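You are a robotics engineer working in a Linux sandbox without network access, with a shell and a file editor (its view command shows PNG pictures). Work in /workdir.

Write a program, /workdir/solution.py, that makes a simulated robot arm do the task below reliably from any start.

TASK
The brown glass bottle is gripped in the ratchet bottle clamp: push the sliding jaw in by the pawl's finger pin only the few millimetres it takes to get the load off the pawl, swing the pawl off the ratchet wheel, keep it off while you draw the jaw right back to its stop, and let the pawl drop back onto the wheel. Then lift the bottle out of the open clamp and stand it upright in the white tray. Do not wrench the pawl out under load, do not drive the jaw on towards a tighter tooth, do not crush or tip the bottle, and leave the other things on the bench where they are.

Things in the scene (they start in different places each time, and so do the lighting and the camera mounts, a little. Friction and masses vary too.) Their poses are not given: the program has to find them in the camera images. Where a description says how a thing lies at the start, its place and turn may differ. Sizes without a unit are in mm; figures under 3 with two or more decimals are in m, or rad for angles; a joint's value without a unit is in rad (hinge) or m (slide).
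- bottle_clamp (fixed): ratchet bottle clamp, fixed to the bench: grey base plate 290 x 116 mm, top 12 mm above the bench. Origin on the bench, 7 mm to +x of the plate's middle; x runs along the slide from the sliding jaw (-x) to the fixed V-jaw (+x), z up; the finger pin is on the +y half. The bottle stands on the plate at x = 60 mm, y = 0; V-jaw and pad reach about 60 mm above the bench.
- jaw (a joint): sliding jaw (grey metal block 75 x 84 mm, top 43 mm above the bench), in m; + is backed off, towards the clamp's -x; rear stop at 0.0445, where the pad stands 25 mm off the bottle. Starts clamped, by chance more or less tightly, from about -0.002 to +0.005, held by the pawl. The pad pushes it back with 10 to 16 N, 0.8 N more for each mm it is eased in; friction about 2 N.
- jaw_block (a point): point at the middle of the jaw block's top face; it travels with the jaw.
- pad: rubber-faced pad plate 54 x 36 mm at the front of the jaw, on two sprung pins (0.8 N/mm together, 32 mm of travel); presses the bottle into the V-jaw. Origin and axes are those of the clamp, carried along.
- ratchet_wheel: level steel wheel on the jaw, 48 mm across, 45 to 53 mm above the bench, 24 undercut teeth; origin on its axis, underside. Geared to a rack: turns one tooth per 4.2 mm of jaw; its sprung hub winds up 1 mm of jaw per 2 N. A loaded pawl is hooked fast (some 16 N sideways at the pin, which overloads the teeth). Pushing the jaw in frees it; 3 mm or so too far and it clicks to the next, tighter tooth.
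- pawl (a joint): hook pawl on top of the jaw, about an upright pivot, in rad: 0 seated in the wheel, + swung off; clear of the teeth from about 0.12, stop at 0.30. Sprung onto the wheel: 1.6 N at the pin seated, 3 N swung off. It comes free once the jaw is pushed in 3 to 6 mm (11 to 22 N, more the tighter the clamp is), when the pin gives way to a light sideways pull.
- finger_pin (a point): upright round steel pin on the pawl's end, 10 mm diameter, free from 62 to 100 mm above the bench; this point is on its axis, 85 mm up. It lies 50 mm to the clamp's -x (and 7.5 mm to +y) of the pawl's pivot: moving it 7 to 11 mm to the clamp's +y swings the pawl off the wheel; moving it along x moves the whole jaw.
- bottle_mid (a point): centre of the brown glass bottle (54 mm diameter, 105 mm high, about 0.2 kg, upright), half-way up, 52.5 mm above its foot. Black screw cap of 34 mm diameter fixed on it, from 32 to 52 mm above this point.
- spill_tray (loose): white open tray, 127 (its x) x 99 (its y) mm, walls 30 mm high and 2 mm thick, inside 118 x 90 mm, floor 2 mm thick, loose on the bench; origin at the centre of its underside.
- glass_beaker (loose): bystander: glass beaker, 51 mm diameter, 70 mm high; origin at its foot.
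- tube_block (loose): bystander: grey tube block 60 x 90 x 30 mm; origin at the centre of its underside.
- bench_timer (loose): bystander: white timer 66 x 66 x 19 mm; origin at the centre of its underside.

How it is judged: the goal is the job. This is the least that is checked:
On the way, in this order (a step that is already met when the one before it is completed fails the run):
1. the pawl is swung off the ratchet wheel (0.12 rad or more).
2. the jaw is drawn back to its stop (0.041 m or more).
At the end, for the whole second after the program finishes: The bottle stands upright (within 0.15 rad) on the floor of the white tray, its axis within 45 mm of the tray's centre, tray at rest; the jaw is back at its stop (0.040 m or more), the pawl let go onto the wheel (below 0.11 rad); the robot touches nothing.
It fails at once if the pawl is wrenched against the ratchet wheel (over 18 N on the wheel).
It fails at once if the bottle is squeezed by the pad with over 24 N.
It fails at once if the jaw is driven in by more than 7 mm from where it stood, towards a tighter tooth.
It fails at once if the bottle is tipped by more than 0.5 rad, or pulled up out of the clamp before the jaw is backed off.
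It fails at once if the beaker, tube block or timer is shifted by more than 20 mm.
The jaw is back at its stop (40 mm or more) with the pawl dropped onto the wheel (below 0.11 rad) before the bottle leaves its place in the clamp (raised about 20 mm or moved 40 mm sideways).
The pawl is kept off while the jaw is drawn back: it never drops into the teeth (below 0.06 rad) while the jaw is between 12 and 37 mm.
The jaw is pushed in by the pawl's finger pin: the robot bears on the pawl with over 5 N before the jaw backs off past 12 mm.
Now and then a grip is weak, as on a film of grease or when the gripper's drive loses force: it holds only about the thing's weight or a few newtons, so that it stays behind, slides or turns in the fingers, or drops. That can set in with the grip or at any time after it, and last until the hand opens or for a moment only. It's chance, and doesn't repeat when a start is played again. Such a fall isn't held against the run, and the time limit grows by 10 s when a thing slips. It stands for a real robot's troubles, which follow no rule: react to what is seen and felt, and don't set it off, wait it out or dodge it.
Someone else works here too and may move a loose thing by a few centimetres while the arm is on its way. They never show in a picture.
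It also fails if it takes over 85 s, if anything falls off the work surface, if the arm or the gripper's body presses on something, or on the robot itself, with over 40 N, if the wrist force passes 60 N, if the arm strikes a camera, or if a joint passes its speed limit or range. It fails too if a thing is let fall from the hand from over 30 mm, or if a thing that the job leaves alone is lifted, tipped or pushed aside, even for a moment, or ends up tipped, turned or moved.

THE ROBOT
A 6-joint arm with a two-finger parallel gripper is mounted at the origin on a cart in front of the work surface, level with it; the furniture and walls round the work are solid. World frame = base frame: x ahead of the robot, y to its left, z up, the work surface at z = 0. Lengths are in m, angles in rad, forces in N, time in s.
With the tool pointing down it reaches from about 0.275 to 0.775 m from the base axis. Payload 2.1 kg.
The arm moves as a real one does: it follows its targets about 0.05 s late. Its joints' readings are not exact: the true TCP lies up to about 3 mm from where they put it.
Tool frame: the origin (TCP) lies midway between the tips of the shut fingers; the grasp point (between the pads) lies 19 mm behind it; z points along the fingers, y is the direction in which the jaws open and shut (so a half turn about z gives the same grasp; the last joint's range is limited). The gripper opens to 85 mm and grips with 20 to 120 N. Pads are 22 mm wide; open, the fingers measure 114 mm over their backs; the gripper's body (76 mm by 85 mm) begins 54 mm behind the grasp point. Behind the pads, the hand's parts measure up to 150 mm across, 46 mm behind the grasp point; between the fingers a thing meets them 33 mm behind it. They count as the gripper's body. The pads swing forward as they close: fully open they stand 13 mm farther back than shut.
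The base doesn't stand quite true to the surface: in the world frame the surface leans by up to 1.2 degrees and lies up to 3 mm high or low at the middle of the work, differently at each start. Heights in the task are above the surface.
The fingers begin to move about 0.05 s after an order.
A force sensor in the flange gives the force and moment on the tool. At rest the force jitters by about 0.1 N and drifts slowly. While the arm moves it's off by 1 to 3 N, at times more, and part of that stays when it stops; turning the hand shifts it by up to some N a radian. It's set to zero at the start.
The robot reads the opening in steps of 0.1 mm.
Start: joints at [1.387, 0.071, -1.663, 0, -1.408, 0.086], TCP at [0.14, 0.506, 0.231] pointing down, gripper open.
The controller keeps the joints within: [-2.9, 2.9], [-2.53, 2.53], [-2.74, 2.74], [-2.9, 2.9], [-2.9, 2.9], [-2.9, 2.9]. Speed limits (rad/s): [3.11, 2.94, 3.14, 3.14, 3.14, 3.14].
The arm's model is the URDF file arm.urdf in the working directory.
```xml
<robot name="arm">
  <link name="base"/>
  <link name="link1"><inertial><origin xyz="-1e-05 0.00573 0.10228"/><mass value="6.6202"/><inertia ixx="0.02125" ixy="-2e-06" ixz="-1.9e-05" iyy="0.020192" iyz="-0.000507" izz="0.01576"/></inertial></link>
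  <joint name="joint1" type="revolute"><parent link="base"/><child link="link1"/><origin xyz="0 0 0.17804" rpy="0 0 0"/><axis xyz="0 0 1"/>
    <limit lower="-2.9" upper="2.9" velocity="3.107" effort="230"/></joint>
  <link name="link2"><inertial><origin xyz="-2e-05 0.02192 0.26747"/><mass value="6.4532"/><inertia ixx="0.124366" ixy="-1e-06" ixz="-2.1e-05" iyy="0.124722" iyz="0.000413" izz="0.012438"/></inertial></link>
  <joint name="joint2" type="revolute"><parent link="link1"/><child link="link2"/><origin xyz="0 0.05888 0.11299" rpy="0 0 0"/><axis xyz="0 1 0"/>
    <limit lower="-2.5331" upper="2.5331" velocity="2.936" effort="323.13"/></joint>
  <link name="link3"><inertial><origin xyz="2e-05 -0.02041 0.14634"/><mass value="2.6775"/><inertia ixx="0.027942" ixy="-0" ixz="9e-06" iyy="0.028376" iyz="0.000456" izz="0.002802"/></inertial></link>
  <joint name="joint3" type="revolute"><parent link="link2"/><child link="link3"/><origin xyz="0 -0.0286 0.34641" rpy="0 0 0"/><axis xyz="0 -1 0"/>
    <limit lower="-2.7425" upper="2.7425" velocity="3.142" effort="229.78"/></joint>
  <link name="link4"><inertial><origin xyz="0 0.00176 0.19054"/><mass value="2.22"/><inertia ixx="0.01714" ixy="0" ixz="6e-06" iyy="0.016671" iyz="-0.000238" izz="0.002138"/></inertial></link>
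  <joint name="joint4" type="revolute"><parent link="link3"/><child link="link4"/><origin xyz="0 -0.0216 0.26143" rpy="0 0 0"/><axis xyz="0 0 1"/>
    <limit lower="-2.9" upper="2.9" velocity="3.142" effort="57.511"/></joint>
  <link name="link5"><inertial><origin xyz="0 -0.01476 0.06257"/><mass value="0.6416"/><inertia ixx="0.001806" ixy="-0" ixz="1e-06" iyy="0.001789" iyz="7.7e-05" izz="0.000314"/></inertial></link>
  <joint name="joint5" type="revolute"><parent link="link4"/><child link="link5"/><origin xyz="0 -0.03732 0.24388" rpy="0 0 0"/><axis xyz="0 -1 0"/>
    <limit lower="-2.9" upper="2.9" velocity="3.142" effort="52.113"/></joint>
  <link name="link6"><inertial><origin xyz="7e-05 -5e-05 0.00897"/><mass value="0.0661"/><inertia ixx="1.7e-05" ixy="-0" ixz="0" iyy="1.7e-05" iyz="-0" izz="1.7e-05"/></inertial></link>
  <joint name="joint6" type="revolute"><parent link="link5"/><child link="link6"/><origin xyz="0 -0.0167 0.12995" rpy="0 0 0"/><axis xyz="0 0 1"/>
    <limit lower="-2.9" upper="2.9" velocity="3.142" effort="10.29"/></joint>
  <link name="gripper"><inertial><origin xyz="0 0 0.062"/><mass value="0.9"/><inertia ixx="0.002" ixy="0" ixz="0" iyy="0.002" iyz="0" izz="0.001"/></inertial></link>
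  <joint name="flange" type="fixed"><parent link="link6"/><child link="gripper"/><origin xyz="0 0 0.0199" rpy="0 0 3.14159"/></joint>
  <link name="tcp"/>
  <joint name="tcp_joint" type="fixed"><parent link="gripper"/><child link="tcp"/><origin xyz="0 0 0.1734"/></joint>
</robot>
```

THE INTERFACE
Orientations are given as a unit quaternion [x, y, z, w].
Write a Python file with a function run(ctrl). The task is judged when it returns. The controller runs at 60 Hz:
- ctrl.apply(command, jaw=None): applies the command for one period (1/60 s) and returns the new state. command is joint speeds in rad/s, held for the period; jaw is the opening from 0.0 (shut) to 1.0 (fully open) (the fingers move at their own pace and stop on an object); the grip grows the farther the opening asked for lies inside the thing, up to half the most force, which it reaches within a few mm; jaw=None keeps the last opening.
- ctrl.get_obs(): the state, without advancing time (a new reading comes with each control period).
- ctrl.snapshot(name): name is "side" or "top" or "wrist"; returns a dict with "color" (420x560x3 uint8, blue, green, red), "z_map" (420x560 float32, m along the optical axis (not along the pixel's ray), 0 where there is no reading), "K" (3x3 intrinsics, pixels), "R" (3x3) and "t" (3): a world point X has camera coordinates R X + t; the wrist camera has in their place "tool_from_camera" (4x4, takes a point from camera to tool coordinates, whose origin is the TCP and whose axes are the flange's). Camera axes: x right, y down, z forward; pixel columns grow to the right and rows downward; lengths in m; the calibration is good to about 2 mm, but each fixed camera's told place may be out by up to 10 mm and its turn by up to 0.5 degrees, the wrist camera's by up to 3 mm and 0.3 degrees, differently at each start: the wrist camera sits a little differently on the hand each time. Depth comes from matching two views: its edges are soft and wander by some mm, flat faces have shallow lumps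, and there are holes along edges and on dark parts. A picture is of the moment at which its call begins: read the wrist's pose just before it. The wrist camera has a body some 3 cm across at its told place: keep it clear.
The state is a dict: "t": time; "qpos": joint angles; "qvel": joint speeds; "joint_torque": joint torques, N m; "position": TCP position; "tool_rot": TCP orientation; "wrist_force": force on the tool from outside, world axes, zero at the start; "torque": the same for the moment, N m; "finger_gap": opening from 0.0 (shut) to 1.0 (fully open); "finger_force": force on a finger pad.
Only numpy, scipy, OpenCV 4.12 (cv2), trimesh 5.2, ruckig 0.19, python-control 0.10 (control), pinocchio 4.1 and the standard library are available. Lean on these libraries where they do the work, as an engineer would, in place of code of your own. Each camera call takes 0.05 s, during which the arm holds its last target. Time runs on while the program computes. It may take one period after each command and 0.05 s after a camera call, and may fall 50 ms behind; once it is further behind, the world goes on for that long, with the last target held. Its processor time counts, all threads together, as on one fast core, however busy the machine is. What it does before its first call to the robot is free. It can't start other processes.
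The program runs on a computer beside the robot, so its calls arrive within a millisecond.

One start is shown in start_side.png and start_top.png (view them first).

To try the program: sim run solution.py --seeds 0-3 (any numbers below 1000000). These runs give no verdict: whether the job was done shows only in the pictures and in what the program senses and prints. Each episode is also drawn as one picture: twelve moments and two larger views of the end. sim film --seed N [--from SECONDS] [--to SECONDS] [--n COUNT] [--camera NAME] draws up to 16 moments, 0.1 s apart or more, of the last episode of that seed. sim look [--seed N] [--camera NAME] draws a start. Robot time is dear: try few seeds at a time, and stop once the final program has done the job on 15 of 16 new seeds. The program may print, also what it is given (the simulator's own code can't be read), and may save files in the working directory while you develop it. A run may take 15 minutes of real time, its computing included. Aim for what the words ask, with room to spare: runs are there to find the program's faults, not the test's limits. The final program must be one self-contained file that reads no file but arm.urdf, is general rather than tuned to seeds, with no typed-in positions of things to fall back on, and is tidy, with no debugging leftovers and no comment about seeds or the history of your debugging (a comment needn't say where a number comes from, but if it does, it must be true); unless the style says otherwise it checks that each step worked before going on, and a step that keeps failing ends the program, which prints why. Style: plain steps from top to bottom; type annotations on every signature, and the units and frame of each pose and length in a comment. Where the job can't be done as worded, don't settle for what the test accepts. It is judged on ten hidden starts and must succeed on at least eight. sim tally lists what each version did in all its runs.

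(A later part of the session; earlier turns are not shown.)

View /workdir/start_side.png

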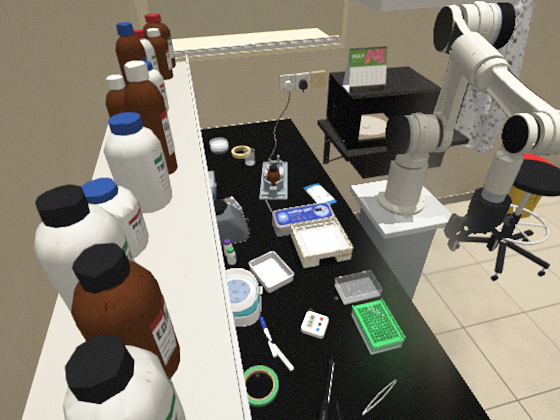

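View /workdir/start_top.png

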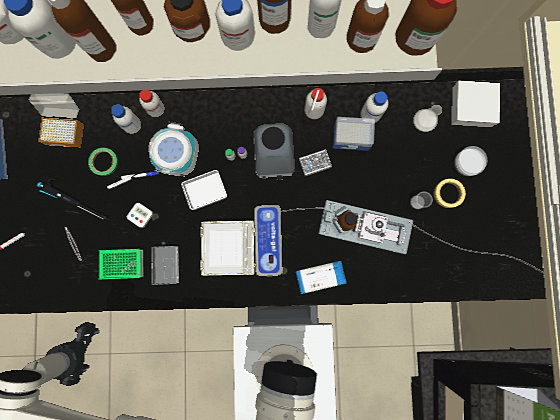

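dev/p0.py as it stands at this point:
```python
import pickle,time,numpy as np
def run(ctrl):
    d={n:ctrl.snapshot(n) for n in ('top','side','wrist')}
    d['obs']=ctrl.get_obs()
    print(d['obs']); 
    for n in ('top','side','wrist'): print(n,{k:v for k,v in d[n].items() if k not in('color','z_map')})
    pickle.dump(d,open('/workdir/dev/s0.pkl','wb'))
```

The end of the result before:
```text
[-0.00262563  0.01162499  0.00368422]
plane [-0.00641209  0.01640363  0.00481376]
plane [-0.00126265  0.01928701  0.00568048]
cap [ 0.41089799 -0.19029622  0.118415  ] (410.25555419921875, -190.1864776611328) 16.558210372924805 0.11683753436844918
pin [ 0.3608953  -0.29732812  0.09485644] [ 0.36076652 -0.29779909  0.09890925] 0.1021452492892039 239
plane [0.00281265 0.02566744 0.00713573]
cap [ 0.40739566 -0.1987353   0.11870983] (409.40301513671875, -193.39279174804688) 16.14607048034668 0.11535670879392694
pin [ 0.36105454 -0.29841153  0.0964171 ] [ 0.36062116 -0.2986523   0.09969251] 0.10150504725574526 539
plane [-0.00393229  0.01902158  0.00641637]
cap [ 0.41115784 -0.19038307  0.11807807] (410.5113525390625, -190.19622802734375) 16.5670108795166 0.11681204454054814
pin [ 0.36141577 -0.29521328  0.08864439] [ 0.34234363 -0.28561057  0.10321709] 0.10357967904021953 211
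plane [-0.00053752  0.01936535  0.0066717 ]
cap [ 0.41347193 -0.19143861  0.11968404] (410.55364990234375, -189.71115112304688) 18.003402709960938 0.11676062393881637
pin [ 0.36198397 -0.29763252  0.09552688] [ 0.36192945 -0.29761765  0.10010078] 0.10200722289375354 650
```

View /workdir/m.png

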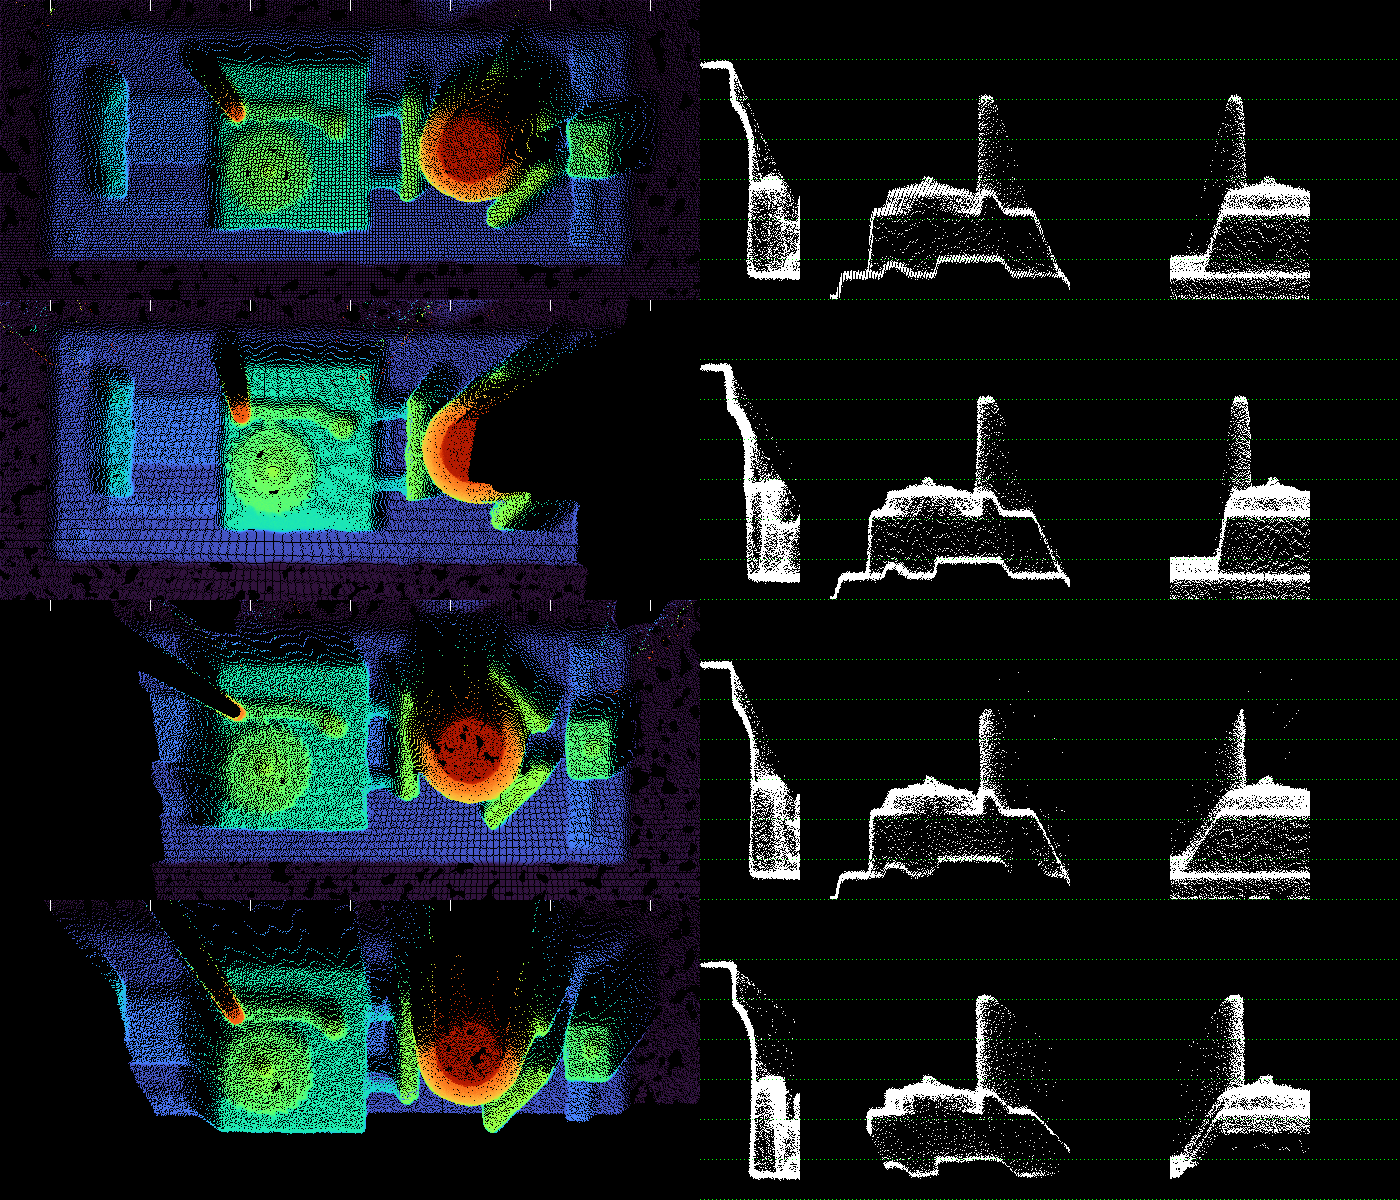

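```bash
cd /workdir; cat > dev/head.py <<'E'
"""Release the ratchet bottle clamp by its pawl and stand the bottle in the white tray.

Units are m, rad, N and s. Frames:
  world  the robot's base frame.
  bench  the world frame tilted and raised so that the bench top is z = 0.
  clamp  origin on the bench, x from the sliding jaw to the V-jaw, z up.
  tool   origin at the TCP, z along the fingers, y the way they open.
A pose is a pin.SE3; the comment beside it names the frame it is given in.
"""
from collections.abc import Callable
from dataclasses import dataclass
from typing import Any

import cv2
import numpy as np
import pinocchio as pin
from ruckig import InputParameter, Ruckig, Trajectory
from scipy.optimize import least_squares

DT = 1 / 60                      # s, control period
FULL_GAP = 0.085                 # m, finger opening at jaw = 1

# The clamp; lengths in m, clamp frame, jaw at 0.
PLATE_TOP = 0.012
BOTTLE_XY = np.array([0.060, 0.0])
PIN_XY = np.array([-0.056, 0.019])           # measured in wrist pictures
PIN_FROM_PIVOT = np.array([-0.050, 0.0075, 0.0])
PIN_TOP = 0.100
PIN_DIAMETER = 0.010
JAW_STOP = 0.0445

# The bottle and the tray; lengths in m, heights above their own undersides.
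BOTTLE_HEIGHT = 0.105
BOTTLE_RADIUS = 0.027
CAP_RADIUS = 0.017
TRAY_SIZE = np.array([0.127, 0.099])
TRAY_RIM = 0.030
TRAY_FLOOR = 0.002


class StepFailed(Exception):
    """A step did not work and trying it again will not help."""


# ---------------------------------------------------------------- geometry

def upright(xyz: np.ndarray | list[float], yaw: float = 0.0) -> pin.SE3:
    """Pose at xyz (m), turned by yaw (rad) about z, in the frame xyz is given in."""
    return pin.SE3(pin.rpy.rpyToMatrix(0.0, 0.0, yaw), np.array(xyz, float))


def pointing_down(xyz: np.ndarray | list[float], yaw: float) -> pin.SE3:
    """Tool pose at xyz (m) with the fingers down and the camera's side towards yaw (rad)."""
    return pin.SE3(pin.rpy.rpyToMatrix(np.pi, 0.0, yaw), np.array(xyz, float))


def yaw_of(pose: pin.SE3) -> float:
    """Heading (rad) of a pose's x axis, in the frame the pose is given in."""
    return float(np.arctan2(pose.rotation[1, 0], pose.rotation[0, 0]))


def transform(pose: pin.SE3, points: np.ndarray) -> np.ndarray:
    """Points (N x 3, m) taken from the pose's own frame to the frame it is given in."""
    return points @ pose.rotation.T + pose.translation


# ---------------------------------------------------------------- seeing

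@dataclass
class Cloud:
    points: np.ndarray           # N x 3, m, bench frame unless said otherwise
    colours: np.ndarray          # N x 3, blue, green, red


def unproject(shot: dict[str, Any], camera: pin.SE3) -> Cloud:
    """The picture's depth readings, in the frame the camera's pose is given in."""
    rows, cols = np.nonzero(shot["z_map"] > 0)
    z, k = shot["z_map"][rows, cols], shot["K"]
    rays = np.c_[(cols - k[0, 2]) / k[0, 0], (rows - k[1, 2]) / k[1, 1], np.ones(len(z))]
    return Cloud(transform(camera, rays * z[:, None]), shot["color"][rows, cols])


def fit_bench(cloud: Cloud) -> pin.SE3:
    """Pose of the dark bench top, in the cloud's frame, whose z = 0 lies near it."""
    points = cloud.points[cloud.colours.max(axis=1) < 70][::7]
    design = np.c_[points[:, :2], np.ones(len(points))]
    plane = np.zeros(3)
    for tolerance in (0.03, 0.012, 0.006, 0.004):           # m
        near = np.abs(points[:, 2] - design @ plane) < tolerance
        if near.sum() < 300:
            raise StepFailed("the bench top is not in view")
        plane = np.linalg.lstsq(design[near], points[near, 2], rcond=None)[0]
    tilt = pin.Quaternion.FromTwoVectors(np.array([0.0, 0.0, 1.0]), np.r_[-plane[:2], 1.0])
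    return pin.SE3(tilt.matrix(), np.array([0.0, 0.0, plane[2]]))


def in_box(x: np.ndarray, y: np.ndarray, x0: float, x1: float, y0: float, y1: float) -> np.ndarray:
    """Which of the places x, y lie in the rectangle (all in m, in one frame)."""
    return (x >= x0) & (x <= x1) & (y >= y0) & (y <= y1)


def clamp_heights(x: np.ndarray, y: np.ndarray) -> np.ndarray:
    """Height (m) of the loaded clamp over places x, y (m, clamp frame); NaN is 'don't care'."""
    height = np.where(in_box(x, y, -0.162, 0.148, -0.068, 0.068), 0.0, np.nan)
    height[in_box(x, y, -0.152, 0.138, -0.058, 0.058)] = PLATE_TOP
    height[in_box(x, y, -0.124, -0.111, -0.026, 0.042)] = 0.030      # rear stop
    height[in_box(x, y, -0.066, 0.009, -0.041, 0.043)] = 0.046       # jaw with wheel and pawl
    height[in_box(x, y, 0.025, 0.033, -0.027, 0.027)] = 0.058        # pad
    height[in_box(x, y, 0.108, 0.130, -0.015, 0.015)] = 0.058        # V-jaw's post
    radius = np.hypot(x - BOTTLE_XY[0], y - BOTTLE_XY[1])
    height[radius < BOTTLE_RADIUS] = 0.085
    height[radius < CAP_RADIUS] = PLATE_TOP + BOTTLE_HEIGHT
    return height


def tray_whiteness(x: np.ndarray, y: np.ndarray) -> np.ndarray:
    """1 over the tray and 0 just round it, for places x, y (m, tray frame); NaN farther out."""
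    outside = np.maximum(np.abs(x) - TRAY_SIZE[0] / 2, np.abs(y) - TRAY_SIZE[1] / 2)
    return np.where(outside < 0, 1.0, np.where(outside < 0.016, 0.0, np.nan))


def match_shape(points: np.ndarray, values: np.ndarray,
                shape: Callable[[np.ndarray, np.ndarray], np.ndarray], reach: float,
                cell: float, yaws: np.ndarray) -> tuple[pin.SE3, float]:
    """Lay a shape over the values seen from above at the points (m, bench frame).

    The shape lies within reach (m) of its origin; cell (m) is the grid's pitch and yaws (rad)
    are the turns to try. Returns the best pose (bench frame) and the share of the shape's
    squared values that is left unexplained there.
    """
    half = int(reach / cell)
    corner = points[:, :2].min(axis=0) - half * cell
    index = np.round((points[:, :2] - corner) / cell).astype(int)
    size = index.max(axis=0) + half + 1
    order = np.argsort(points[:, 2])
    grid, seen = np.zeros(size, np.float32), np.zeros(size, np.float32)
    grid[index[order, 0], index[order, 1]] = values[order]           # the highest point stays
    seen[index[:, 0], index[:, 1]] = 1
    u, v = np.mgrid[-half:half + 1, -half:half + 1] * cell
    best = (np.inf, pin.SE3.Identity())
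    for yaw in yaws:
        model = shape(u * np.cos(yaw) + v * np.sin(yaw), v * np.cos(yaw) - u * np.sin(yaw))
        mask, model = np.isfinite(model).astype(np.float32), np.nan_to_num(model).astype(np.float32)
        total = float((model ** 2).sum())
        expected = cv2.matchTemplate(seen, model ** 2, cv2.TM_CCORR)
        misfit = (cv2.matchTemplate(grid ** 2, mask, cv2.TM_CCORR)
                  - 2 * cv2.matchTemplate(grid, model, cv2.TM_CCORR) + expected)
        misfit = (misfit + 0.2 * (total - expected)) / total         # unseen cells cost a little
        cost, _, (j, i), _ = cv2.minMaxLoc(misfit)
        if cost < best[0]:
            best = (cost, upright(np.r_[corner + (np.array([i, j]) + half) * cell, 0.0], yaw))
    return best[1], best[0]
E
cat > dev/a2.py <<'E'
from head import *
import pickle,time
d=pickle.load(open('s1.pkl','rb'));s0=pickle.load(open('s0.pkl','rb'))['top']
c=unproject(s0,pin.SE3(s0['R'],s0['t']).inverse());B=fit_bench(c);P=transform(B.inverse(),c.points)
r=np.linalg.norm(P[:,:2],axis=1)
k=(P[:,2]>-.02)&(P[:,2]<.2)&(r<.9)
t=time.process_time();T,e=match_shape(P[k],P[k,2],clamp_heights,.18,.005,np.radians(np.arange(0,360,6)));print(T.translation,yaw_of(T),e,time.process_time()-t)
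w=((c.colours.min(1)>130)&(P[:,2]<.04)).astype(float)
t=time.process_time();T2,e=match_shape(P[k],w[k],tray_whiteness,.11,.005,np.radians(np.arange(0,180,10)));print(T2.translation,yaw_of(T2),e,time.process_time()-t)
for s,o,_ in d[1:]:
    cam=pin.SE3(pin.Quaternion(o['tool_rot']).matrix(),o['position'])*pin.SE3(s['tool_from_camera'])
    c=unproject(s,B.inverse()*cam);b=fit_bench(c);P=transform(b.inverse(),c.points)
    k=(P[:,2]>-.02)&(P[:,2]<.125)&(np.linalg.norm(P[:,:2]-T.translation[:2],axis=1)<.19)
    t=time.process_time();T3,e=match_shape(P[k],np.minimum(P[k,2],.02),lambda x,y:np.minimum(clamp_heights(x,y),.02),.18,.002,yaw_of(T)+np.radians(np.arange(-8,8,.5)));print(T3.translation,yaw_of(T3),e,time.process_time()-t)
E
cd dev; python a2.py
```

```text
[ 0.39880484 -0.24565573  0.        ] 1.2566370614359172 0.19173398613929749 0.6548982049999998
[0.53880484 0.32934427 0.        ] 2.792526803190927 0.15568871796131134 0.07213139000000002
[ 0.39127609 -0.24761344  0.        ] 1.282817000215832 0.10039699822664261 0.5331318999999999
[ 0.3929376  -0.24751309  0.        ] 1.2915436464758039 0.11641432344913483 1.805258803
[ 0.39324467 -0.24463983  0.        ] 1.282817000215832 0.127159982919693 2.710181940000001
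[ 0.39321381 -0.23879402  0.        ] 1.2740903539558606 0.1427333652973175 2.531865549999999
```

```bash
cd /workdir; cat > dev/mid.py <<'E'


def find_cap(points: np.ndarray, near: np.ndarray, top: float) -> np.ndarray | None:
    """Middle (m) of the cap's top face, expected near a place (xy, m) at about a height (m)."""
    close = points[(np.linalg.norm(points[:, :2] - near, axis=1) < 0.045)
                   & (np.abs(points[:, 2] - top) < 0.012)]
    if len(close) < 150:
        return None
    level = np.percentile(close[:, 2], 70)
    face = close[np.abs(close[:, 2] - level) < 0.002]
    centre, radius = cv2.minEnclosingCircle(face[:, :2].astype(np.float32) * 1000)
    if abs(radius / 1000 - CAP_RADIUS) > 0.004:
        return None
    return np.r_[np.array(centre) / 1000, np.median(face[:, 2])]


def find_pin(points: np.ndarray, near: np.ndarray) -> np.ndarray | None:
    """Middle (m, bench frame) of the finger pin's top, expected near a place (xy, m)."""
    close = points[(np.linalg.norm(points[:, :2] - near, axis=1) < 0.045)
                   & (np.abs(points[:, 2] - PIN_TOP) < 0.012)]
    if len(close) < 30:
        return None
    level = np.percentile(close[:, 2], 90)
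    return np.r_[np.median(close[close[:, 2] > level - 0.004, :2], axis=0), level]


# ---------------------------------------------------------------- moving

class Arm:
    """The robot, commanded and read in the bench frame."""

    def __init__(self, ctrl: Any) -> None:
        self.model = pin.buildModelFromUrdf("arm.urdf")
        self.data = self.model.createData()
        self.tcp = self.model.getFrameId("tcp")
        self.ctrl = ctrl
        self.state = ctrl.get_obs()
        self.joints = np.array(self.state["qpos"])           # rad, as last commanded
        self.bench = pin.SE3.Identity()                      # world frame
        self.force_zero = np.zeros(3)                        # N, world frame

    def target(self) -> pin.SE3:
        """The tool's commanded pose, bench frame."""
        pin.framesForwardKinematics(self.model, self.data, self.joints)
        return self.bench.inverse() * self.data.oMf[self.tcp]

    def pose(self) -> pin.SE3:
        """The tool's measured pose, bench frame."""
        turn = pin.Quaternion(np.array(self.state["tool_rot"])).normalized().matrix()
        return self.bench.inverse() * pin.SE3(turn, np.array(self.state["position"]))

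    def gap(self) -> float:
        """The measured opening, m."""
        return self.state["finger_gap"] * FULL_GAP

    def force(self) -> np.ndarray:
        """Outside force on the tool since the last zeroing, N, bench frame."""
        return self.bench.rotation.T @ (self.state["wrist_force"] - self.force_zero)

    def solve(self, goal: pin.SE3) -> np.ndarray:
        """Joint angles (rad) near the present ones that put the tool at goal (bench frame)."""
        goal, joints = self.bench * goal, self.joints.copy()
        for _ in range(60):
            jacobian = pin.computeFrameJacobian(self.model, self.data, joints, self.tcp, pin.LOCAL)
            error = pin.log6(pin.updateFramePlacement(self.model, self.data, self.tcp).actInv(goal)).vector
            if np.linalg.norm(error) < 1e-6 and np.all(np.abs(joints) < self.model.upperPositionLimit - 0.05):
                return joints
            step = np.linalg.lstsq(jacobian, error, rcond=None)[0]
            joints += step * 0.3 / max(0.3, np.abs(step).max())
        raise StepFailed(f"the arm cannot reach {goal.translation.round(3)}")

    def tick(self, joints: np.ndarray, gap: float | None = None) -> None:
        """One control period towards joint angles (rad) and, if given, an opening (m)."""
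        speed = (joints - self.joints) / DT
        speed /= max(1.0, np.abs(speed).max() / 2.2)
        self.state = self.ctrl.apply(speed, None if gap is None else gap / FULL_GAP)
        self.joints = self.joints + speed * DT

    def wait(self, seconds: float, gap: float | None = None) -> None:
        """Hold still, setting the opening (m) if one is given."""
        for _ in range(round(seconds / DT)):
            self.tick(self.joints, gap)

    def zero_force(self) -> None:
        """Come to rest and take the force reading there as zero."""
        self.wait(0.2)
        readings = []
        for _ in range(8):
            self.tick(self.joints)
            readings.append(self.state["wrist_force"])
        self.force_zero = np.mean(readings, axis=0)

    def move(self, goal: pin.SE3, speed: float = 0.3, stop: Callable[[], bool] | None = None) -> bool:
        """Go straight to goal (bench frame) at up to speed (m/s); False if stop() ended it."""
        start = self.target()
        shift = goal.translation - start.translation
        turn = pin.log3(start.rotation.T @ goal.rotation)
        length = max(np.linalg.norm(shift), np.linalg.norm(turn) * 0.25, 1e-5)
        plan, profile = InputParameter(1), Trajectory(1)
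        plan.target_position, plan.max_velocity = [length], [speed]
        plan.max_acceleration, plan.max_jerk = [0.8], [5.0]
        Ruckig(1).calculate(plan, profile)
        for time in np.arange(DT, profile.duration + DT, DT):
            share = profile.at_time(min(time, profile.duration))[0][0] / length
            self.tick(self.solve(pin.SE3(start.rotation @ pin.exp3(share * turn),
                                         start.translation + share * shift)))
            if stop is not None and stop():
                return False
        return True

    def look(self, camera: str) -> Cloud:
        """What a camera sees now, bench frame."""
        self.state = self.ctrl.get_obs()
        tool, shot = self.pose(), self.ctrl.snapshot(camera)
        if camera == "wrist":
            return unproject(shot, tool * pin.SE3(np.array(shot["tool_from_camera"], float)))
        return unproject(shot, (pin.SE3(shot["R"], shot["t"]) * self.bench).inverse())
E
cat > dev/log.py <<'E'


import pickle as _pk, os as _os, time as _tm
class _Rec:
    def __init__(s,c): s.c=c;s.log=[];s.shots=[];s.j=1.0
    def apply(s,v,jaw=None):
        o=s.c.apply(v,jaw)
        if jaw is not None:s.j=jaw
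        s.log.append(dict(o,v=np.array(v),jaw=s.j));return o
    def get_obs(s): return s.c.get_obs()
    def snapshot(s,n):
        o=s.c.get_obs();r=s.c.snapshot(n);s.shots.append((n,o,r));return r
_run=run
NOTE={}
def run(ctrl):
    r=_Rec(ctrl)
    try:_run(r)
    finally:
        f='/workdir/dev/logs/%d.pkl'%(_tm.time()*1000%1e8);print(f);_pk.dump((r.log,r.shots,NOTE),open(f,'wb'))
E
mkdir -p dev/logs
cat > dev/probe.py <<'E'

def run(ctrl):
    cv2.setNumThreads(1)
    arm=Arm(ctrl)
    arm.bench=fit_bench(arm.look('top'))
    c=arm.look('top');P=c.points;r=np.linalg.norm(P[:,:2],axis=1)
    k=(P[:,2]>-.02)&(P[:,2]<.2)&(r<.9)
    C,e=match_shape(P[k],P[k,2],clamp_heights,.18,.006,np.radians(np.arange(0,360,6)))
    arm.move(pointing_down([.42,.2,.25],.4),.4)
    arm.move(C*pointing_down([0,0,.2],-np.pi/2),.4);arm.wait(.3,.03)
    arm.bench=arm.bench*fit_bench(arm.look('wrist'))
    P=arm.look('wrist').points
    cap=find_cap(P,C.act(np.r_[BOTTLE_XY,0])[:2],.117);p=find_pin(P,C.act(np.r_[PIN_XY,0])[:2])
    d=cap-p;yaw=np.arctan2(d[1],d[0])+np.arcsin(.0175/np.hypot(*d[:2]));print(cap,p,yaw,yaw_of(C),arm.state['t'])
    F=upright([p[0],p[1],0],yaw)
    NOTE.update(F=(arm.bench*F).homogeneous)
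    def tool(x,a):
        piv=upright([x+.05,-.0075,0],-a)
        return F*piv*pointing_down(PIN_FROM_PIVOT+[0,0,.072],-np.pi/2)
    arm.move(F*pointing_down([0,0,.12],-np.pi/2));arm.zero_force()
    arm.move(tool(0,0),.08);arm.zero_force()
    f=lambda:F.rotation.T@arm.force()
    x=0;a=0
    for g in np.r_[np.linspace(.02,.008,90),[.008]*30]:
        x+=np.clip(f()[0]*.0005,-.005,.005)*DT
        arm.tick(arm.solve(tool(x,a)),g)
    print('grip',x,f(),arm.gap(),arm.state['finger_force'],arm.state['t']);arm.look('wrist')
    x0=x
    while f()[1]>-3 and a<.04:
        a+=.02*DT;arm.tick(arm.solve(tool(x,a)))
    arm.wait(.3);print('side',a,f(),arm.state['t']);a0=a
    while x-x0<.0075 and a<a0+.04:
        x+=.0015*DT;a+=np.clip((3+f()[1])*.02,-.1,.1)*DT;arm.tick(arm.solve(tool(x,a)))
    print('push',x-x0,a,f(),arm.state['t']);arm.look('wrist')
    while a<.23 and f()[1]>-8:
        a+=.1*DT;arm.tick(arm.solve(tool(x,a)))
    arm.wait(.3);print('swing',a,f(),arm.state['t']);arm.look('wrist')
    if a<.23:return
    while x-x0>-.05 and f()[0]<9:
        x-=.01*DT;arm.tick(arm.solve(tool(x,a)))
    arm.wait(.3);print('back',x-x0,f(),arm.state['t']);arm.look('wrist')
    x+=.001
    arm.move(tool(x,a),.02)
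    while a>.0 and f()[1]<2:
        a-=.1*DT;arm.tick(arm.solve(tool(x,a)))
    arm.wait(.3);print('drop',a,f(),arm.state['t']);arm.look('wrist')
    arm.wait(.5,.03);arm.look('wrist');print(f())
    arm.move(upright([0,0,.08])*arm.target());arm.wait(.3,.06);arm.look('wrist')
    arm.move(pointing_down(cap+[0,0,.03],yaw-np.pi/2));arm.zero_force()
    arm.move(pointing_down(cap+[0,0,-.019],yaw-np.pi/2),.08);arm.zero_force();arm.look('wrist')
    for g in np.linspace(.045,.025,60): arm.tick(arm.joints,g)
    print('cap',f(),arm.gap(),arm.state['finger_force']);arm.look('wrist')
    arm.move(upright([0,0,.08])*arm.target(),.1);arm.wait(.3);print(f());arm.look('wrist')
    arm.move(pointing_down([.52,.32,.18],.3));arm.wait(.3);arm.look('wrist')
E
cat dev/head.py dev/mid.py dev/probe.py dev/log.py > dev/t.py; sim run dev/t.py --seeds 0
```

```text
seed 0: stopped at 0.10 s: the program stopped with an error, or used up its computing time (0.1 s)
  peaks (forces smoothed over 0.04 s; joint_speed as a share of its limit): {'wrist_N': 0.02, 'joint_speed': 0.0}
  printed:
    Traceback (most recent call last):
      File "/workdir/dev/t.py", line 340, in run
        try:_run(r)
            ~~~~^^^
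      File "/workdir/dev/t.py", line 278, in run
        arm.move(pointing_down([.42,.2,.25],.4),.4)
        ~~~~~~~~^^^^^^^^^^^^^^^^^^^^^^^^^^^^^^^^^^^
      File "/workdir/dev/t.py", line 257, in move
        self.tick(self.solve(pin.SE3(start.rotation @ pin.exp3(share * turn),
                  ~~~~~~~~~~^^^^^^^^^^^^^^^^^^^^^^^^^^^^^^^^^^^^^^^^^^^^^^^^^
      File "/workdir/dev/t.py", line 222, in solve
        raise StepFailed(f"the arm cannot reach {goal.translation.round(3)}")
    program.StepFailed: the arm cannot reach [0.14  0.506 0.231]
    /workdir/dev/logs/23407474.pkl
1 run
```

```bash
cd /workdir; python - <<'E'
s=open('dev/mid.py').read()
s=s.replace("""            error = pin.log6(pin.updateFramePlacement(self.model, self.data, self.tcp).actInv(goal)).vector
""","""            pin.framesForwardKinematics(self.model, self.data, joints)
            error = pin.log6(self.data.oMf[self.tcp].actInv(goal)).vector
""")
open('dev/mid.py','w').write(s)
E
cat dev/head.py dev/mid.py dev/probe.py dev/log.py > dev/t.py; sim run dev/t.py --seeds 0; python -c "import matplotlib"
```

```text
seed 0: stopped at 3.66 s: the program stopped with an error, or used up its computing time (3.66 s, 0.12 s of it while the program computed)
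  peaks (forces smoothed over 0.04 s; joint_speed as a share of its limit): {'wrist_N': 0.85, 'joint_speed': 0.69}
  printed:
    Traceback (most recent call last):
      File "/workdir/dev/t.py", line 341, in run
        try:_run(r)
            ~~~~^^^
      File "/workdir/dev/t.py", line 280, in run
        arm.move(C*pointing_down([0,0,.2],-np.pi/2),.4);arm.wait(.3,.03)
        ~~~~~~~~^^^^^^^^^^^^^^^^^^^^^^^^^^^^^^^^^^^^^^^
      File "/workdir/dev/t.py", line 258, in move
        self.tick(self.solve(pin.SE3(start.rotation @ pin.exp3(share * turn),
                  ~~~~~~~~~~^^^^^^^^^^^^^^^^^^^^^^^^^^^^^^^^^^^^^^^^^^^^^^^^^
      File "/workdir/dev/t.py", line 223, in solve
        raise StepFailed(f"the arm cannot reach {goal.translation.round(3)}")
    program.StepFailed: the arm cannot reach [ 0.253 -0.338  0.22 ]
    /workdir/dev/logs/23423902.pkl
seed 0 drawn, picture: /workdir/pics/film_4_0.png
1 run
```

```bash
cd /workdir/dev; cat > a3.py <<'E'
from t import *
import pickle,time
log,shots,_=pickle.load(open('logs/23423902.pkl','rb'));s0=shots[1][2]
c=unproject(s0,pin.SE3(s0['R'],s0['t']).inverse());B=fit_bench(c);P=transform(B.inverse(),c.points)
r=np.linalg.norm(P[:,:2],axis=1)
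k=(P[:,2]>-.02)&(P[:,2]<.2)&(r<.9)
for cell in (.004,.005,.006):
  T,e=match_shape(P[k],P[k,2],clamp_heights,.18,cell,np.radians(np.arange(0,360,6)));print(T.translation,yaw_of(T),e)
E
python a3.py
```

```text
[ 0.3970065 -0.2460789  0.       ] 1.2566370614359172 0.14630597829818726
[ 0.3990065 -0.2460789  0.       ] 1.2566370614359172 0.17559103667736053
[ 0.1230065 -0.7280789  0.       ] -1.4660765716752373 0.19501642882823944
```

```bash
cd /workdir; mkdir -p dev/tops; cat > dev/p0.py <<'E'
import pickle,time
def run(ctrl):
    pickle.dump(ctrl.snapshot('top'),open('/workdir/dev/tops/%d.pkl'%(time.time()*1e6%1e10),'wb'))
E
sim run dev/p0.py --seeds 1-12 | tail -1; sed -i 's/misfit + 0.2 \* (total - expected)) \/ total         # unseen cells cost a little/misfit + 0.6 * (total - expected)) \/ total         # unseen cells count against it/' dev/head.py
cd dev; cat > a3.py <<'E'
from head import *
import pickle,time,glob
cv2.setNumThreads(1)
ims=[]
for f in sorted(glob.glob('tops/*')):
  s0=pickle.load(open(f,'rb'))
  c=unproject(s0,pin.SE3(s0['R'],s0['t']).inverse());B=fit_bench(c);P=transform(B.inverse(),c.points)
  r=np.linalg.norm(P[:,:2],axis=1)
  k=(P[:,2]>-.02)&(P[:,2]<.2)&(r<.9)&(r>.2)
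  t=time.process_time()
  T,e=match_shape(P[k],P[k,2],clamp_heights,.18,.005,np.radians(np.arange(0,360,6)));t=time.process_time()-t
  k2=k&(np.linalg.norm(P[:,:2]-T.translation[:2],axis=1)>.12)
  _,e2=match_shape(P[k2],P[k2,2],clamp_heights,.18,.005,np.radians(np.arange(0,360,6)))
  print(T.translation.round(3),round(yaw_of(T),2),round(e,2),round(e2,2),round(t,2),end=' | ')
  w=((c.colours.min(1)>130)&(P[:,2]<.04)).astype(float)
  T,e=match_shape(P[k],w[k],tray_whiteness,.11,.005,np.radians(np.arange(0,180,10)))
  k2=k&(np.linalg.norm(P[:,:2]-T.translation[:2],axis=1)>.08)
  T2,e2=match_shape(P[k2],w[k2],tray_whiteness,.11,.005,np.radians(np.arange(0,180,10)))
  print(T.translation.round(3),round(yaw_of(T),2),round(e,2),round(e2,2),T2.translation.round(2))
  ims.append(s0['color'][90:320,60:500])
cv2.imwrite('../m.png',np.vstack([np.hstack(ims[i:i+3]) for i in range(0,12,3)]))
E
python a3.py
```

View /workdir/m.png

```text
12 run
[ 0.477 -0.275  0.   ] 1.88 0.2 0.37 0.7 | [0.577 0.24  0.   ] 1.75 0.18 0.3 [ 0.29 -0.11  0.  ]
[ 0.5   -0.328  0.   ] 1.36 0.21 0.39 0.65 | [0.57  0.252 0.   ] 1.57 0.19 0.29 [0.36 0.38 0.  ]
[ 0.542 -0.33   0.   ] 1.57 0.18 0.42 0.64 | [0.592 0.165 0.   ] 2.44 0.11 0.26 [0.35 0.37 0.  ]
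[ 0.506 -0.216  0.   ] 1.36 0.17 0.41 0.65 | [0.596 0.159 0.   ] 1.75 0.14 0.32 [ 0.48 -0.32  0.  ]
[ 0.466 -0.268  0.   ] 1.47 0.2 0.4 0.64 | [0.606 0.212 0.   ] 2.27 0.15 0.31 [ 0.31 -0.12  0.  ]
[ 0.481 -0.229  0.   ] 1.57 0.17 0.41 0.64 | [0.591 0.221 0.   ] 2.79 0.15 0.33 [ 0.3  -0.12  0.  ]
[ 0.506 -0.197  0.   ] 1.47 0.17 0.4 0.64 | [0.536 0.328 0.   ] 1.4 0.17 0.29 [ 0.3  -0.12  0.  ]
[ 0.475 -0.187  0.   ] 1.78 0.18 0.4 0.65 | [0.585 0.213 0.   ] 0.17 0.18 0.29 [ 0.49 -0.3   0.  ]
[ 0.448 -0.222  0.   ] 1.36 0.16 0.39 0.64 | [0.583 0.218 0.   ] 0.17 0.15 0.27 [0.34 0.37 0.  ]
[ 0.514 -0.237  0.   ] 1.36 0.19 0.4 0.64 | [0.574 0.243 0.   ] 1.92 0.15 0.33 [ 0.3  -0.12  0.  ]
[ 0.549 -0.295  0.   ] 1.57 0.16 0.4 0.65 | [0.584 0.275 0.   ] 0.17 0.12 0.31 [ 0.31 -0.12  0.  ]
[ 0.473 -0.182  0.   ] 1.47 0.2 0.4 0.64 | [0.603 0.213 0.   ] 1.75 0.16 0.32 [ 0.44 -0.28  0.  ]
```

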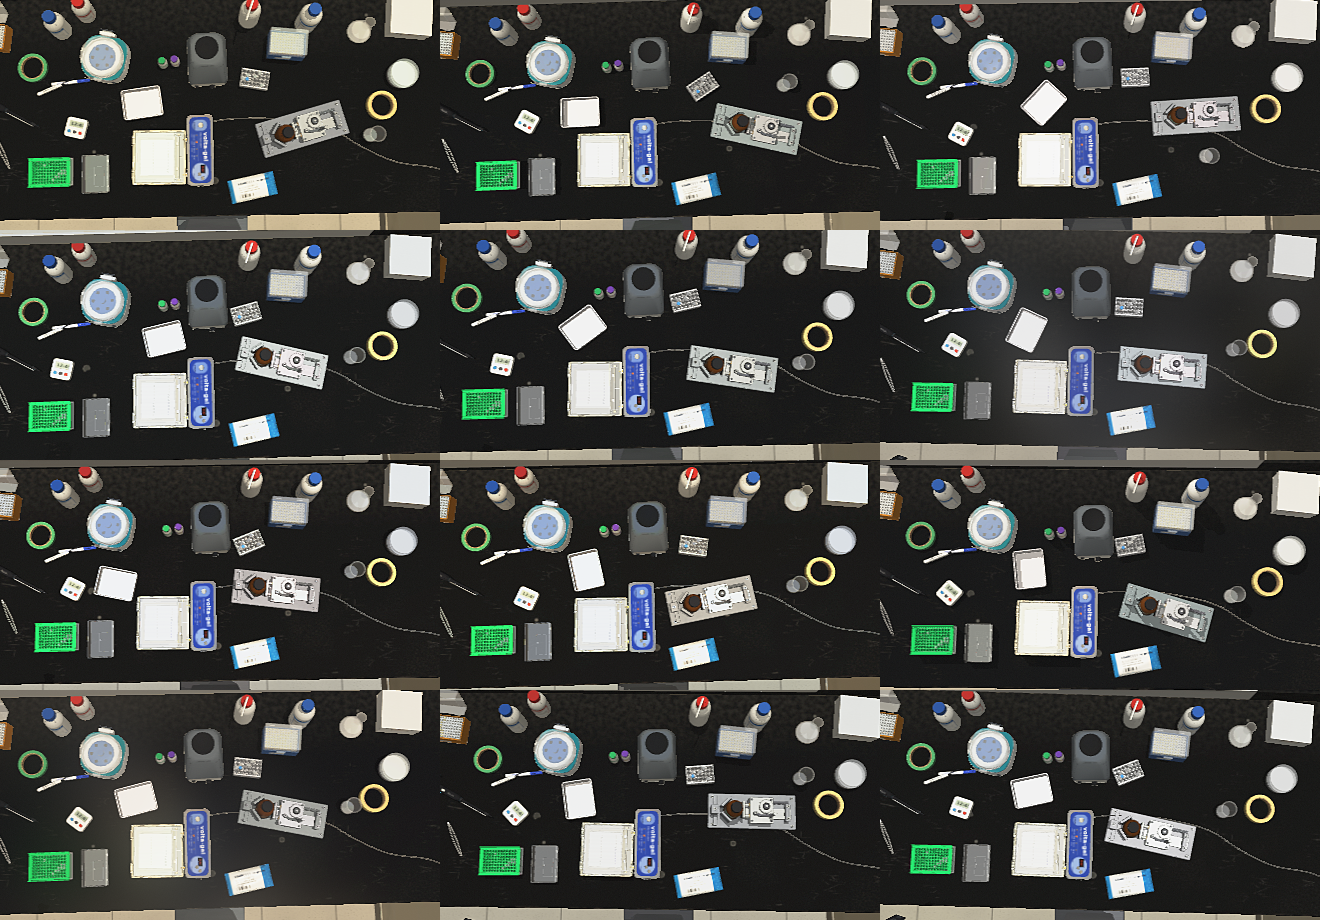

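```bash
cd /workdir; sed -i 's/clamp_heights,.18,.006/clamp_heights,.18,.005/; s/&(r<.9)/\&(r<.9)\&(r>.2)/' dev/probe.py; cat dev/head.py dev/mid.py dev/probe.py dev/log.py > dev/t.py; sim run dev/t.py --seeds 0; python -c "import matplotlib"
```

```text
seed 0: ran (35.71 s, 0.29 s of it while the program computed)
  peaks (forces smoothed over 0.04 s; joint_speed as a share of its limit): {'wrist_N': 15.41, 'joint_speed': 0.31}
  printed:
    [ 0.41071115 -0.18843924  0.11703226] [ 0.36031147 -0.29567365  0.10109589] 1.2796760926487878 1.2566370614359172 4.1583
    grip -0.0009870335959099464 [-0.49978953  1.65311664  0.21303575] 0.008864285714285715 38.030065298080444 8.6417
    side 0.012333333333333328 [-2.01703941 -5.16293964 -0.13457157] 9.6083
    push 0.0075249999999999736 0.04086627192992821 [-16.39773986  -1.28691741  -0.04546704] 14.625
    swing 0.23086627192992873 [-16.13868555   1.68199398   0.87897168] 16.875
    back -0.045141666666666844 [10.55170043 -5.70070442  7.73689564] 22.4917
    drop 0.05919960526326151 [ 5.80944838 -2.62999264  8.5059183 ] 24.7583
    [-0.19947549  0.09542425  0.06802322]
    cap [0.62287434 1.13810038 2.80054259] 0.0321148711943794 59.15802219455145
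    [-0.05175893 -0.08158609 -3.01446969]
    /workdir/dev/logs/23575817.pkl
seed 0 drawn, picture: /workdir/pics/film_17_0.png
1 run
```

```bash
cd /workdir/dev; cat > pl.py <<'E'
import sys,pickle,numpy as np,cv2
import matplotlib;matplotlib.use('Agg');import matplotlib.pyplot as plt
log,shots,N=pickle.load(open(sys.argv[1],'rb'));t0,t1=float(sys.argv[2]),float(sys.argv[3])
F=N['F'];log=[l for l in log if t0<=l['t']<=t1];t=np.array([l['t'] for l in log])
P=(np.array([l['position'] for l in log])-F[:3,3])@F[:3,:3]*1e3
f=np.array([l['wrist_force'] for l in log]);f=(f-f[:5].mean(0))@F[:3,:3]
m=np.array([l['torque'] for l in log]);m=(m-m[:5].mean(0))@F[:3,:3]
fig,a=plt.subplots(4,1,figsize=(16,13),sharex=True)
a[0].plot(t,P-[0,0,P[0,2]]);a[1].plot(t,f);a[2].plot(t,m);a[3].plot(t,[l['finger_gap']*85 for l in log]);a[3].plot(t,[l['finger_force'] for l in log]);a[3].plot(t,[l['jaw']*85 for l in log])
for x in a:x.grid()
plt.tight_layout();plt.savefig('../m.png',dpi=90)
im=[cv2.putText(r['color'].copy(),'%.1f'%o['t'],(5,25),0,.8,(0,255,0),2) for n,o,r in shots if n=='wrist'][-12:]
im+=[im[0]*0]*(-len(im)%3)
cv2.imwrite('../m2.png',np.vstack([np.hstack(im[i:i+3]) for i in range(0,len(im),3)]))
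E
python pl.py logs/23575817.pkl 6.5 25.8
```

View /workdir/m.png

View /workdir/m2.png

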